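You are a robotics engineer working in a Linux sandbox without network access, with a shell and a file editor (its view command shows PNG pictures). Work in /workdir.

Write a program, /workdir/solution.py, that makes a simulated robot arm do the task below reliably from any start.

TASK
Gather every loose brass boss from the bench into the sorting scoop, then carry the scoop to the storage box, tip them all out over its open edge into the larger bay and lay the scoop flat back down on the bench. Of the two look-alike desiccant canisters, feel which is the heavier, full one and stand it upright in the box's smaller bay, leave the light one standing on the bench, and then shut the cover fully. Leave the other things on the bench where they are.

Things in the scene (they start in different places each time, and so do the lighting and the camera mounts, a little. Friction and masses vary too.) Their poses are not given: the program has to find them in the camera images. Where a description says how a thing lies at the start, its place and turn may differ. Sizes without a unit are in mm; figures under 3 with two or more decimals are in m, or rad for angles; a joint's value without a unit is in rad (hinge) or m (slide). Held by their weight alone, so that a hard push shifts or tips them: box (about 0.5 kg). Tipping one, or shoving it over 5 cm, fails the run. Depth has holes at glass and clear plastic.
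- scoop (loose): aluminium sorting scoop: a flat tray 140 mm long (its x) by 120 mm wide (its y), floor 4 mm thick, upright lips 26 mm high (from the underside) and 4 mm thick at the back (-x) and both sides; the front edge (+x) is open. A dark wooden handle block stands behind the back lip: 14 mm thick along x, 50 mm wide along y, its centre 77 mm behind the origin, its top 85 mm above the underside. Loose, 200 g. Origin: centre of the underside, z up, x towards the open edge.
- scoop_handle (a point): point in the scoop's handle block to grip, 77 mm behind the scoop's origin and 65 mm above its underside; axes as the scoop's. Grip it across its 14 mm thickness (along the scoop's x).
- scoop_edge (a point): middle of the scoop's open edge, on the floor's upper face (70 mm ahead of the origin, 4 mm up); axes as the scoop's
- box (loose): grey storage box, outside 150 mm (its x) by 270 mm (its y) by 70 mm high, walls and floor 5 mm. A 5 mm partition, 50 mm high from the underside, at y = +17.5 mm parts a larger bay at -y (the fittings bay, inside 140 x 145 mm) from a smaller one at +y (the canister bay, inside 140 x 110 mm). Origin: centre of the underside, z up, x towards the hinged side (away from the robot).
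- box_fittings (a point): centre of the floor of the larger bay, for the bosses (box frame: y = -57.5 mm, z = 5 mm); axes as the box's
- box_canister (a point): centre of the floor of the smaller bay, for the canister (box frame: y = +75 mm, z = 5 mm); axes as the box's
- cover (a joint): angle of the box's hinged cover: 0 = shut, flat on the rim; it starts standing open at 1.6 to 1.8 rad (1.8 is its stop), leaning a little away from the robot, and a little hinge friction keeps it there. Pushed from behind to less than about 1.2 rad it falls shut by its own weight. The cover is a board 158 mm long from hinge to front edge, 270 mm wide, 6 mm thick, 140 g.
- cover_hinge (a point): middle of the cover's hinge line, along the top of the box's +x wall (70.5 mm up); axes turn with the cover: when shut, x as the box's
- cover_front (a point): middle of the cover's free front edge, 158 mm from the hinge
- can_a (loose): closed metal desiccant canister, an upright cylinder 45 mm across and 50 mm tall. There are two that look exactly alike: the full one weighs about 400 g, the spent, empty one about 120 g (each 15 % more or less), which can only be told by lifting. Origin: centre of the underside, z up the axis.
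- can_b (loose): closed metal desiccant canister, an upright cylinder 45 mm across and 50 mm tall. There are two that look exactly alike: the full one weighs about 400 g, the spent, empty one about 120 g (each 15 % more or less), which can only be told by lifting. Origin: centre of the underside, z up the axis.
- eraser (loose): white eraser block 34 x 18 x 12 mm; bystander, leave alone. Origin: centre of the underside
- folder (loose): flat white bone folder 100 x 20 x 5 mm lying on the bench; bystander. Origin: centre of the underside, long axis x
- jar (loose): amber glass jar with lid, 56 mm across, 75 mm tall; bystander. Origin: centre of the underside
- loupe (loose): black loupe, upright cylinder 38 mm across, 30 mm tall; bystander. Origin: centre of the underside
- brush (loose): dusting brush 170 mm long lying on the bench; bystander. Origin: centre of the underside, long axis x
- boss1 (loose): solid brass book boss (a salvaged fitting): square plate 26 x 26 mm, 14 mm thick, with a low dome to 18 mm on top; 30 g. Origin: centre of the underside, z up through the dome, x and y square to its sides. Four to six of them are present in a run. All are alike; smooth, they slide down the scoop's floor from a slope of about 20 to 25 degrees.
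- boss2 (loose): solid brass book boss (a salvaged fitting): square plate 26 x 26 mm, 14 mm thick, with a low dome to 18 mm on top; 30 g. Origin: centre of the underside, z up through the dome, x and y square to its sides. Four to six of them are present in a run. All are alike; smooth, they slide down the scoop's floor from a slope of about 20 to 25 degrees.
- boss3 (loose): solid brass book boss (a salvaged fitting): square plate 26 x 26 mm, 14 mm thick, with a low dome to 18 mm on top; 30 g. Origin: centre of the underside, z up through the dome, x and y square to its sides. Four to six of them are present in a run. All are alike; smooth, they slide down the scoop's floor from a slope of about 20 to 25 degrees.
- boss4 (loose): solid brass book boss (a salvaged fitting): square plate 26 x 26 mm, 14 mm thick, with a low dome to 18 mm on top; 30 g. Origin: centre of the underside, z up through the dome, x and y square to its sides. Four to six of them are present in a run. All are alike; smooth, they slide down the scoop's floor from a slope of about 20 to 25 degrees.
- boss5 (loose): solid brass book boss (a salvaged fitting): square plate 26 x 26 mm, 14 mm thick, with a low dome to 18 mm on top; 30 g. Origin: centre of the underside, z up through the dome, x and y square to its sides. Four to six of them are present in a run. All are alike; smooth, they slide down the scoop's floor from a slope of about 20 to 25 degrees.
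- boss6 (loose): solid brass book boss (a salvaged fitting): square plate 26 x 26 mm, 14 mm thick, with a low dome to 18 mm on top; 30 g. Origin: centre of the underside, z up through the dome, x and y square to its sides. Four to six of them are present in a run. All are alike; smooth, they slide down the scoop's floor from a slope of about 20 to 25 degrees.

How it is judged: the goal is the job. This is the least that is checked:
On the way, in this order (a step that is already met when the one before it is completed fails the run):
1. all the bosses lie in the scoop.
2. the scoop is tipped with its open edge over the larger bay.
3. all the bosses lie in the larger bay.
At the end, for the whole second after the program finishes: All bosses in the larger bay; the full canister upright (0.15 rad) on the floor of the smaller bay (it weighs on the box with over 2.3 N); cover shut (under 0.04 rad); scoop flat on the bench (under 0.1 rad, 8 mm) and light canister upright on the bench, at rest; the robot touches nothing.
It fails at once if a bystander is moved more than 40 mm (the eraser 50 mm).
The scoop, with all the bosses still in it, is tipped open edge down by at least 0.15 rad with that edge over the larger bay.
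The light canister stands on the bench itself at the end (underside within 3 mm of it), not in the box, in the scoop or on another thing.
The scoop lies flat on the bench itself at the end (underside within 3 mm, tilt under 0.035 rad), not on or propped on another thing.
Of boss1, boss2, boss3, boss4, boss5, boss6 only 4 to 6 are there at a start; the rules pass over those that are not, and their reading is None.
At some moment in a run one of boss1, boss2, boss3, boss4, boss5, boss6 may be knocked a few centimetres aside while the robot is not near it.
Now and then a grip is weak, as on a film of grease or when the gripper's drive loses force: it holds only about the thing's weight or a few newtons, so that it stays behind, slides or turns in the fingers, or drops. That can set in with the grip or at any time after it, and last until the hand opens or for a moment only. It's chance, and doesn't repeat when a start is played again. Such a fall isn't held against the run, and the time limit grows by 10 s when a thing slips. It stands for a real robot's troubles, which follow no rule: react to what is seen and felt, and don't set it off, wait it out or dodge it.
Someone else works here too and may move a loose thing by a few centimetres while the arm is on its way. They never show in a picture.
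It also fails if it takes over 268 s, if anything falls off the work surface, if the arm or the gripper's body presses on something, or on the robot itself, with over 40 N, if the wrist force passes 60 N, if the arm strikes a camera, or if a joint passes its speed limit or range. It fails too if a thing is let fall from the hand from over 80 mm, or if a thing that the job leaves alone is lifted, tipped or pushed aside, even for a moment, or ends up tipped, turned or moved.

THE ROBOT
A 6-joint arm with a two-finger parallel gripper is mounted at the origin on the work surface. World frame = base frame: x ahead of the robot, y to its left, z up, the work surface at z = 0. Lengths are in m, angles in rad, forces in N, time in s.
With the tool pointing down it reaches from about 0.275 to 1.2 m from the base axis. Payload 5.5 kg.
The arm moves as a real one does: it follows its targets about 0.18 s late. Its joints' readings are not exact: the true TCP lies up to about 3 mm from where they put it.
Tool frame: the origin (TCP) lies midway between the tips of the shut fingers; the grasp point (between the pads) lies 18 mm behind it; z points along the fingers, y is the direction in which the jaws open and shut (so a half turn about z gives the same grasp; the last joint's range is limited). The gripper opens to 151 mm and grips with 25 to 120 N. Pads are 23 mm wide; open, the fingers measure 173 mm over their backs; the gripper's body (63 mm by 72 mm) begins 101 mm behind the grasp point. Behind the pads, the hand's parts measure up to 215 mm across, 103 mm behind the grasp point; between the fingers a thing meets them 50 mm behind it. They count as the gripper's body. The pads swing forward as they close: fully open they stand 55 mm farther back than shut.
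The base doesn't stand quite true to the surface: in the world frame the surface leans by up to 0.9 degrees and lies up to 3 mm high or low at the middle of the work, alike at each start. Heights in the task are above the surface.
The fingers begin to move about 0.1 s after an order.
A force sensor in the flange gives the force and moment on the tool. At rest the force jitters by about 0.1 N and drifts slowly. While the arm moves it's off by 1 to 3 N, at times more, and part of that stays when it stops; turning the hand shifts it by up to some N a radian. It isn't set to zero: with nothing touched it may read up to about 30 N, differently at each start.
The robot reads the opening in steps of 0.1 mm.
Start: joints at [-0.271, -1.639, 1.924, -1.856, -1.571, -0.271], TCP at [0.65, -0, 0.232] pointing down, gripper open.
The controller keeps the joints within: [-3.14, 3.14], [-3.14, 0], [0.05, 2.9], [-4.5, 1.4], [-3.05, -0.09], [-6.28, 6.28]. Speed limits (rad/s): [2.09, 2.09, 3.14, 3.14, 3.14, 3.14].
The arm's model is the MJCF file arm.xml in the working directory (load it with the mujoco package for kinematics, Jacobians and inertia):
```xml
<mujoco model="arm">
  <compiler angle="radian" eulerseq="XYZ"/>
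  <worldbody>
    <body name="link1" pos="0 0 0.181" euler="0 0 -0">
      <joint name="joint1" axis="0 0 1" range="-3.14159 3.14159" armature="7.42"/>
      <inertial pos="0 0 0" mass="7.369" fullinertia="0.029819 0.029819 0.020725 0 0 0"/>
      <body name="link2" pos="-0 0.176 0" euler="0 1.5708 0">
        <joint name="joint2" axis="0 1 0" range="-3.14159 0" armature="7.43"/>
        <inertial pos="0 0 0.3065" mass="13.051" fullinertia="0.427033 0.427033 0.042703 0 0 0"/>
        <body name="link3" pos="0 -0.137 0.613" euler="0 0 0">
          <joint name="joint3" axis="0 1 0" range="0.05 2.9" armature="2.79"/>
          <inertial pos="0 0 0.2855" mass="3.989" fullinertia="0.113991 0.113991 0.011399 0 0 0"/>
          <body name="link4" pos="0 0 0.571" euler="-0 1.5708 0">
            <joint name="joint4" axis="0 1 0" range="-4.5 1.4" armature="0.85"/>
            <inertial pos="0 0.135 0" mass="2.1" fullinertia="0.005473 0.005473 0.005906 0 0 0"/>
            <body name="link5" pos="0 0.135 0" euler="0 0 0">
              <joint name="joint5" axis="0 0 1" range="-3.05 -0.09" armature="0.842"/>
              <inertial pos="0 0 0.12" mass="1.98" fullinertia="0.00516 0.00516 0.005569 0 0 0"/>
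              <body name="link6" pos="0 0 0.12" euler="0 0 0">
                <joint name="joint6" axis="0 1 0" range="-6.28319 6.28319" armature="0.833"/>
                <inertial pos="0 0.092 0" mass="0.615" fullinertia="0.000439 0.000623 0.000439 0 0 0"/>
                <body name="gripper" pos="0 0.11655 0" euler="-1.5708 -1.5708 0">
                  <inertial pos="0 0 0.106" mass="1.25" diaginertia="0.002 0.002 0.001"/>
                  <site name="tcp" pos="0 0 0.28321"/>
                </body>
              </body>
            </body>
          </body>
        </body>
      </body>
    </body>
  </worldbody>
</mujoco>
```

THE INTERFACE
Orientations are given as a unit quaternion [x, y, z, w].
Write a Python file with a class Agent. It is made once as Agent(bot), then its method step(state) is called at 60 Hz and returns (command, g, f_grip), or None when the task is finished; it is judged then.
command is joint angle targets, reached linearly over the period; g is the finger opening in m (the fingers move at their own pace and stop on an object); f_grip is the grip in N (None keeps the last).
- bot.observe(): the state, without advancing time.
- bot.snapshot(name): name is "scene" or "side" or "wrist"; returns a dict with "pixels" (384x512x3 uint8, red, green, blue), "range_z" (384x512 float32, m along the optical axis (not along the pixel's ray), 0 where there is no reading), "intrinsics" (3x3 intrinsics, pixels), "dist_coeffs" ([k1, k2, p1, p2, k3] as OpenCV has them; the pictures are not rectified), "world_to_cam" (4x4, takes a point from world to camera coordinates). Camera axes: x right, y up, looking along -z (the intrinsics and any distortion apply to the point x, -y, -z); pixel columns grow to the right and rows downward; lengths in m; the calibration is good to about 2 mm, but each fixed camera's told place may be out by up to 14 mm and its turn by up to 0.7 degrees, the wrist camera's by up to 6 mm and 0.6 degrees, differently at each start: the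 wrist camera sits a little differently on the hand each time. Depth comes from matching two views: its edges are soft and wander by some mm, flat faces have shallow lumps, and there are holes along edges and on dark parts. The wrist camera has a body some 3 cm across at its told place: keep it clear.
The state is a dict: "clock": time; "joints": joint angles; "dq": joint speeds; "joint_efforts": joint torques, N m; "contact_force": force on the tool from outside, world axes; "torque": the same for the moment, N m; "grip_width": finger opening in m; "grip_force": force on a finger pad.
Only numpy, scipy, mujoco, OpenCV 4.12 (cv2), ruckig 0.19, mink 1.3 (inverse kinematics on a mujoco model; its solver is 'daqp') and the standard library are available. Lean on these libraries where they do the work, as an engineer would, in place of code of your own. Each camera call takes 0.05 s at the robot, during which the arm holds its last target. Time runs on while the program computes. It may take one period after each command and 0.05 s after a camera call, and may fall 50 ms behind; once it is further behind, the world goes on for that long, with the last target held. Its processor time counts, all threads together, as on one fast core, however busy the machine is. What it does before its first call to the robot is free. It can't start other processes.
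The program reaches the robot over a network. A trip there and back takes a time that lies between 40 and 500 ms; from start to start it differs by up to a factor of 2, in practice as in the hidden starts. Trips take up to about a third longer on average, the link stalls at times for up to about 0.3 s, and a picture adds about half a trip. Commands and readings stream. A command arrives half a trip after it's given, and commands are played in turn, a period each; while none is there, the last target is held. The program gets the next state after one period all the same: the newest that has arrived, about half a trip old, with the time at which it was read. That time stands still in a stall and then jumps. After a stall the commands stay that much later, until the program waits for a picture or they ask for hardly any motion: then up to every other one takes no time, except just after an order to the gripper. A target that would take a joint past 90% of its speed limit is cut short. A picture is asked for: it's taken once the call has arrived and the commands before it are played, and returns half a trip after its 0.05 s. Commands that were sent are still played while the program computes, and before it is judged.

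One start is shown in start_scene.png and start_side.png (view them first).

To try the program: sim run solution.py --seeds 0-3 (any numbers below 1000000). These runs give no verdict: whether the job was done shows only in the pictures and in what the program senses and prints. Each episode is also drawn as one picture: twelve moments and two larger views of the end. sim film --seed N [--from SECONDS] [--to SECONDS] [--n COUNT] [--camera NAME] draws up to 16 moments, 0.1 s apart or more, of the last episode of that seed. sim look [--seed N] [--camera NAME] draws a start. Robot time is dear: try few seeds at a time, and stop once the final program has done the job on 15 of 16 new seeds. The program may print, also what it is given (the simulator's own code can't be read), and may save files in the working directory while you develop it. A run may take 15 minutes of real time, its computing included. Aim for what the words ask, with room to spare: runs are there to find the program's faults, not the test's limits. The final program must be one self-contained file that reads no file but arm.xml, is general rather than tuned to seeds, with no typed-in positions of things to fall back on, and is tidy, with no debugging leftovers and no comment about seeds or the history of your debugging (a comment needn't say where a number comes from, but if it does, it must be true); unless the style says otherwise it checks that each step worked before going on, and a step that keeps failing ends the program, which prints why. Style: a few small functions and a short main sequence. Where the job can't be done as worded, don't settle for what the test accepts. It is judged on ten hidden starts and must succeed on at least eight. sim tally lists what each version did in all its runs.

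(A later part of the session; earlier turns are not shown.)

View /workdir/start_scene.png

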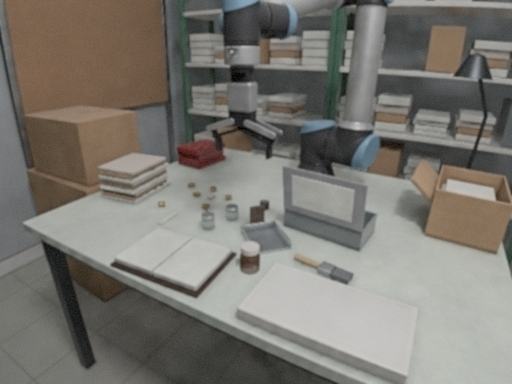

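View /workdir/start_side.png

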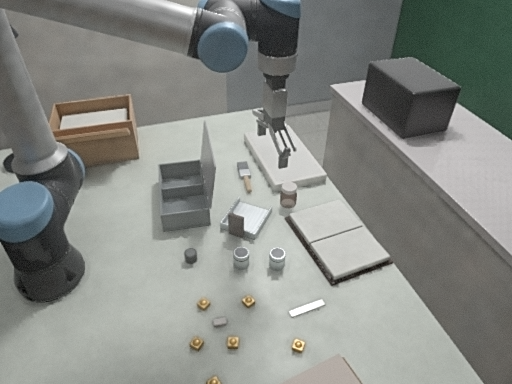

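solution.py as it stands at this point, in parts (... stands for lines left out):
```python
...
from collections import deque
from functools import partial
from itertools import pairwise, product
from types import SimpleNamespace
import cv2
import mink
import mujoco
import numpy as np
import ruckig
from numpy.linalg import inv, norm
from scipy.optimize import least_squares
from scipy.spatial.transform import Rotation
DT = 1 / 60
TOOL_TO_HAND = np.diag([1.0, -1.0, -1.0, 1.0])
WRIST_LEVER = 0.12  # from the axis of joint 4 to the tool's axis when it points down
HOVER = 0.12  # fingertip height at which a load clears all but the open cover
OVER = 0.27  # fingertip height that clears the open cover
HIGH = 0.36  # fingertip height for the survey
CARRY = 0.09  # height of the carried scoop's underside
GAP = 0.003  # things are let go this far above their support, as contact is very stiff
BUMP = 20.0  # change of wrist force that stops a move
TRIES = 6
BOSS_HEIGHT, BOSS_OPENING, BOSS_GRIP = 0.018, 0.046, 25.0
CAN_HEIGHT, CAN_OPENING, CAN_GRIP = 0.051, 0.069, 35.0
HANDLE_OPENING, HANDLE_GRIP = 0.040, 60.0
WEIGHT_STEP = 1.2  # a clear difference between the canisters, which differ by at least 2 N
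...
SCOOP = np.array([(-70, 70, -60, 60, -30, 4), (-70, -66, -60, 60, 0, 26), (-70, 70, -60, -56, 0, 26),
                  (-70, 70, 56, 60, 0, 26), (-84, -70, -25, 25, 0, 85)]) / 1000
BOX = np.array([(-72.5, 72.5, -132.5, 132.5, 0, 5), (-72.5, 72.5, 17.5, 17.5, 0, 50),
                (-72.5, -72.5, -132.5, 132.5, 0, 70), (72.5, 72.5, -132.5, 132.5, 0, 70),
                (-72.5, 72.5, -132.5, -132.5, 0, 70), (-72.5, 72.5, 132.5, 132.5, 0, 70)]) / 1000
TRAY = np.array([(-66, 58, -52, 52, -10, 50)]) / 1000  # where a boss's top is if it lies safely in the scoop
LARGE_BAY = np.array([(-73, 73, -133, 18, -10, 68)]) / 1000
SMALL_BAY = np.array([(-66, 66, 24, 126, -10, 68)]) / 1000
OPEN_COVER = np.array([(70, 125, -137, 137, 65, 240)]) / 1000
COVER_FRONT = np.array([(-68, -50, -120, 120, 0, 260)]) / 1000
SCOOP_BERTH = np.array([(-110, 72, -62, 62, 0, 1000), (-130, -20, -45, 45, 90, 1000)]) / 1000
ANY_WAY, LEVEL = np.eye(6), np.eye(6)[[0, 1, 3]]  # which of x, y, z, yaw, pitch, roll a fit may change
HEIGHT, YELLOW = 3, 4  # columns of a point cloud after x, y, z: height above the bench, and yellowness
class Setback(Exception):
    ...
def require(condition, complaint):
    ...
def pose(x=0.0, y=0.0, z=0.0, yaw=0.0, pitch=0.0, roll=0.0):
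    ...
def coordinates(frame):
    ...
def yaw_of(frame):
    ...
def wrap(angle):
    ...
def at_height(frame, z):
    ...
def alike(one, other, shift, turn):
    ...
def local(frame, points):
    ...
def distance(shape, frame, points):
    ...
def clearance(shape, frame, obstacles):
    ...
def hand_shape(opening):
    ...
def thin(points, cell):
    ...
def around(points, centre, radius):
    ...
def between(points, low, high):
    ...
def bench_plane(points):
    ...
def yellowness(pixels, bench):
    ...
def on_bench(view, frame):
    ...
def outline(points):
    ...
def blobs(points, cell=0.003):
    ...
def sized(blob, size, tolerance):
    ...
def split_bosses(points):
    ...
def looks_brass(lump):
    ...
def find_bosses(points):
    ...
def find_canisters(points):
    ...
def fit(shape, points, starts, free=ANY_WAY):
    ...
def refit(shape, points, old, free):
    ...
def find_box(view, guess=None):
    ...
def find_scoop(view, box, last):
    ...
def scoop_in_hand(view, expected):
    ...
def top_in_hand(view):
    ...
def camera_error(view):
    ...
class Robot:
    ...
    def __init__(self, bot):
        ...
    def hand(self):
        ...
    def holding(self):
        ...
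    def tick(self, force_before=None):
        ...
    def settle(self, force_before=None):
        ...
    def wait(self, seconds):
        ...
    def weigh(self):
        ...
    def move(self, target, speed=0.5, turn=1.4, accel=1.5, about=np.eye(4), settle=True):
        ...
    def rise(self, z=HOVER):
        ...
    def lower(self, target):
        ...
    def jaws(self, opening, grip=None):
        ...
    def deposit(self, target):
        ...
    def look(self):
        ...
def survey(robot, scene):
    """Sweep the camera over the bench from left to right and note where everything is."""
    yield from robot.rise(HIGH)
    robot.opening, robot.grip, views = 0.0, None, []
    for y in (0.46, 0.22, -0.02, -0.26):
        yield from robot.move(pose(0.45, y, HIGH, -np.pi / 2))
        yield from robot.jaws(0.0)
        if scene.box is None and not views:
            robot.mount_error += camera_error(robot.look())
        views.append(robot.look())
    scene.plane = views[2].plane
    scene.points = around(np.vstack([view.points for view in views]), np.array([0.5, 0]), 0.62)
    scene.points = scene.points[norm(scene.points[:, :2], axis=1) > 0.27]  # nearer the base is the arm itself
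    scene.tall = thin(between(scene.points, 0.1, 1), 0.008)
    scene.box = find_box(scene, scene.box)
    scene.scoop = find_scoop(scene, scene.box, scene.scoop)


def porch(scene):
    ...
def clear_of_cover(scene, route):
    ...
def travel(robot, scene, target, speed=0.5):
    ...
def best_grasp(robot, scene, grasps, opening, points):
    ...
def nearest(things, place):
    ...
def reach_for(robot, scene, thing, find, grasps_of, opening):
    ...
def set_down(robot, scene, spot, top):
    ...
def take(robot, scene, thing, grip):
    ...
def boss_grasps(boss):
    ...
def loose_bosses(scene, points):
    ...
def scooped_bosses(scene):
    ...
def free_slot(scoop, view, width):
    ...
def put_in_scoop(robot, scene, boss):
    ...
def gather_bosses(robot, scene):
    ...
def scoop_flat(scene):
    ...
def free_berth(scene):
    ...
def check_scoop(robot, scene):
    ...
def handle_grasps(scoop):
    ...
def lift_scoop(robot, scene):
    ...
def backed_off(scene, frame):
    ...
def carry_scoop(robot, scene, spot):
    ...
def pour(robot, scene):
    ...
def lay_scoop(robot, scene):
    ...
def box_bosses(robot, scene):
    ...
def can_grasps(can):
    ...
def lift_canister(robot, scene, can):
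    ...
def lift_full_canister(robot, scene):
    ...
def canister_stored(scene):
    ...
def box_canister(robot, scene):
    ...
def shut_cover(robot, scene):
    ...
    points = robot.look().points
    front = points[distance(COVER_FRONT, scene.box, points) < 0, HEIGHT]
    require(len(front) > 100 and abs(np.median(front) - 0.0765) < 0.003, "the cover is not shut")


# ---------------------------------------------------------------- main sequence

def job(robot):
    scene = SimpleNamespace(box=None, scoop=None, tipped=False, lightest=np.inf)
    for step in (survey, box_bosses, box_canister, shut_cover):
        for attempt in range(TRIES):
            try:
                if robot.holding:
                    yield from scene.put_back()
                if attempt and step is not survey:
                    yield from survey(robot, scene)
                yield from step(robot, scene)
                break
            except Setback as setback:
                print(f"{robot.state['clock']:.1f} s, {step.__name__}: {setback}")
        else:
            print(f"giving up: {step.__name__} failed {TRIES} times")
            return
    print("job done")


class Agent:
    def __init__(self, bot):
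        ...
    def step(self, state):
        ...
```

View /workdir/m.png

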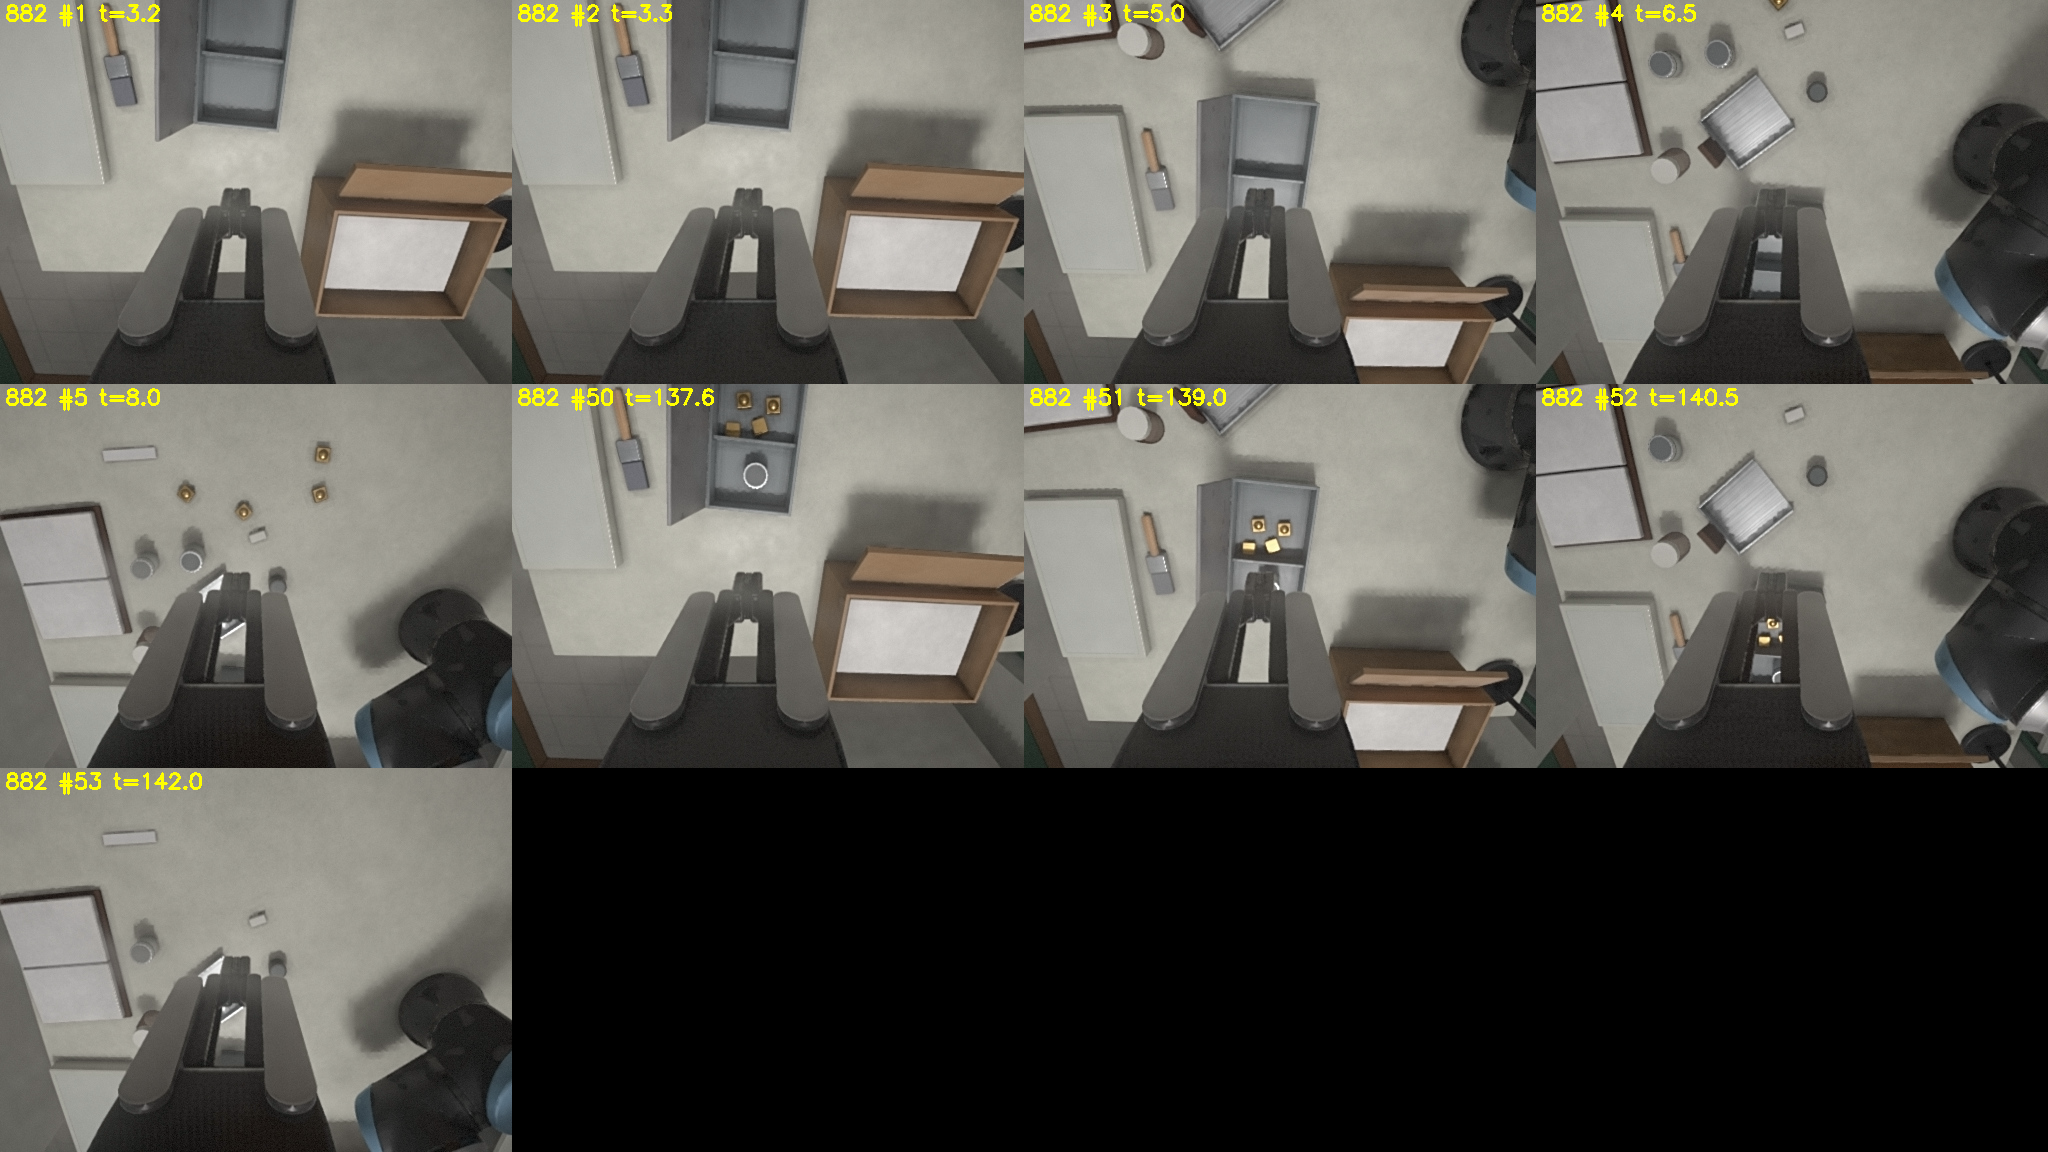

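```bash
cd /workdir; python - <<'E'
s=open('solution.py').read()
s=s.replace("for y in (0.46, 0.22, -0.02, -0.26):","for y in np.linspace(0.46, -0.38, 5):").replace("np.array([0.5, 0]), 0.62)","np.array([0.5, 0]), 0.65)")
open('solution.py','w').write(s)
open('surv.py','w').write(s+'''
def job(robot):
    scene = SimpleNamespace(box=None, scoop=None, tipped=False)
    yield from survey(robot, scene)
    B=loose_bosses(scene, scene.points); C=find_canisters(scene.points); P=np.array([b.place for b in B])
    hs=best_grasp(robot,scene,handle_grasps(scene.scoop),HANDLE_OPENING,scene.points[distance(SCOOP,scene.scoop,scene.points)>.008])[1]
    print('RES',len(B),len(C),scoop_flat(scene),P.min(0)[:2].round(2),P.max(0).round(3),'box',coordinates(scene.box)[[0,1,3]].round(2),'scoop in box',coordinates(inv(scene.box)@scene.scoop)[[0,1,3]].round(2),'room %.3f'%hs, 'boss room %.3f'%min(best_grasp(robot,scene,boss_grasps(b),BOSS_OPENING,scene.points)[1] for b in B))
    im=robot.bot.snapshot('side')['pixels'][...,::-1].copy(); cv2.putText(im,str(len(B)),(10,370),0,1.5,(0,0,255),3); cv2.imwrite('data/side_%d.png'%int(abs(robot.state['contact_force'][0])*1e5),im)
''')
E
time sim run surv.py --seeds 200-219 | grep -E "RES|stopped|Error|Setback"; python -c "
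import cv2,numpy as np,glob
im=[cv2.imread(f)[150:,:400] for f in sorted(glob.glob('data/side_*'))]
while len(im)%5: im.append(im[0]*0)
cv2.imwrite('m.png',np.vstack([np.hstack(im[i:i+5]) for i in range(0,len(im),5)]))"
```

View /workdir/m.png

```text
    RES 5 2 True [ 0.34 -0.48] [ 0.576 -0.141  0.02 ] box [0.39 0.22 0.01] scoop in box [ 0.2  -0.26 -0.02] room 0.023 boss room 0.008
    RES 6 2 True [ 0.3  -0.35] [ 0.62  -0.18   0.018] box [0.4  0.3  0.04] scoop in box [ 0.11 -0.25  1.64] room 0.038 boss room 0.008
    RES 6 2 True [ 0.34 -0.46] [ 0.631 -0.177  0.018] box [ 0.48  0.38 -0.05] scoop in box [ 0.09 -0.42 -1.82] room 0.019 boss room 0.008
    RES 5 2 True [ 0.34 -0.45] [ 0.494 -0.249  0.018] box [ 0.44  0.21 -0.05] scoop in box [ 0.11 -0.24  1.58] room 0.021 boss room 0.007
    RES 4 2 True [ 0.43 -0.4 ] [ 0.548 -0.189  0.018] box [0.37 0.33 0.04] scoop in box [ 0.11 -0.36  0.41] room 0.028 boss room 0.008
    RES 4 2 True [ 0.37 -0.46] [ 0.536 -0.146  0.018] box [0.4  0.26 0.06] scoop in box [ 0.09 -0.23  0.34] room 0.040 boss room 0.008
    RES 6 2 True [ 0.33 -0.4 ] [ 0.57  -0.212  0.018] box [ 0.51  0.23 -0.08] scoop in box [ 0.04 -0.39  1.62] room 0.040 boss room 0.008
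seed 207: stopped at 8.95 s: the program stopped with an error, or used up its computing time (8.95 s)
        raise Setback(complaint)
    program.Setback: the scoop or the box is not where it was expected
    RES 4 2 True [ 0.38 -0.37] [ 0.534 -0.131  0.02 ] box [0.39 0.28 0.1 ] scoop in box [ 0.16 -0.25 -0.46] room 0.017 boss room 0.008
    RES 4 2 True [ 0.45 -0.41] [ 0.534 -0.148  0.018] box [ 0.47  0.23 -0.09] scoop in box [ 0.13 -0.27  1.79] room 0.010 boss room 0.008
    RES 5 2 True [ 0.4  -0.44] [ 0.512 -0.115  0.02 ] box [0.46 0.37 0.09] scoop in box [ 0.04 -0.34 -1.56] room 0.011 boss room 0.007
    RES 6 2 True [ 0.3  -0.41] [ 0.542 -0.114  0.02 ] box [ 0.52  0.34 -0.05] scoop in box [ 0.02 -0.33 -1.43] room 0.017 boss room 0.007
seed 212: stopped at 8.72 s: the program stopped with an error, or used up its computing time (8.72 s)
        raise Setback(complaint)
    program.Setback: the scoop is not to be seen
    RES 4 2 True [ 0.33 -0.4 ] [ 0.558 -0.233  0.017] box [ 0.43  0.16 -0.03] scoop in box [ 0.1  -0.28  0.96] room 0.024 boss room 0.007
    RES 4 2 True [ 0.43 -0.41] [ 0.511 -0.183  0.016] box [ 0.54  0.3  -0.09] scoop in box [ 0.   -0.26  1.25] room 0.031 boss room 0.008
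    RES 5 2 True [ 0.35 -0.35] [ 0.63  -0.131  0.018] box [0.49 0.35 0.  ] scoop in box [ 0.09 -0.38 -1.44] room 0.028 boss room 0.008
    RES 4 2 True [ 0.33 -0.34] [ 0.614 -0.229  0.019] box [0.5  0.2  0.04] scoop in box [-0.03 -0.33 -0.28] room 0.024 boss room 0.007
    RES 6 2 True [ 0.4  -0.39] [ 0.671 -0.203  0.02 ] box [0.51 0.27 0.11] scoop in box [-0.1  -0.26  1.52] room 0.019 boss room 0.008
    RES 4 2 True [ 0.39 -0.4 ] [ 0.442 -0.145  0.019] box [ 0.38  0.3  -0.09] scoop in box [ 0.17 -0.24  0.68] room 0.038 boss room 0.008
seed 219: stopped at 8.66 s: the program stopped with an error, or used up its computing time (8.66 s)
        raise Setback(complaint)
    program.Setback: the scoop is not to be seen

real	1m9.404s
user	0m0.032s
sys	0m0.006s
```

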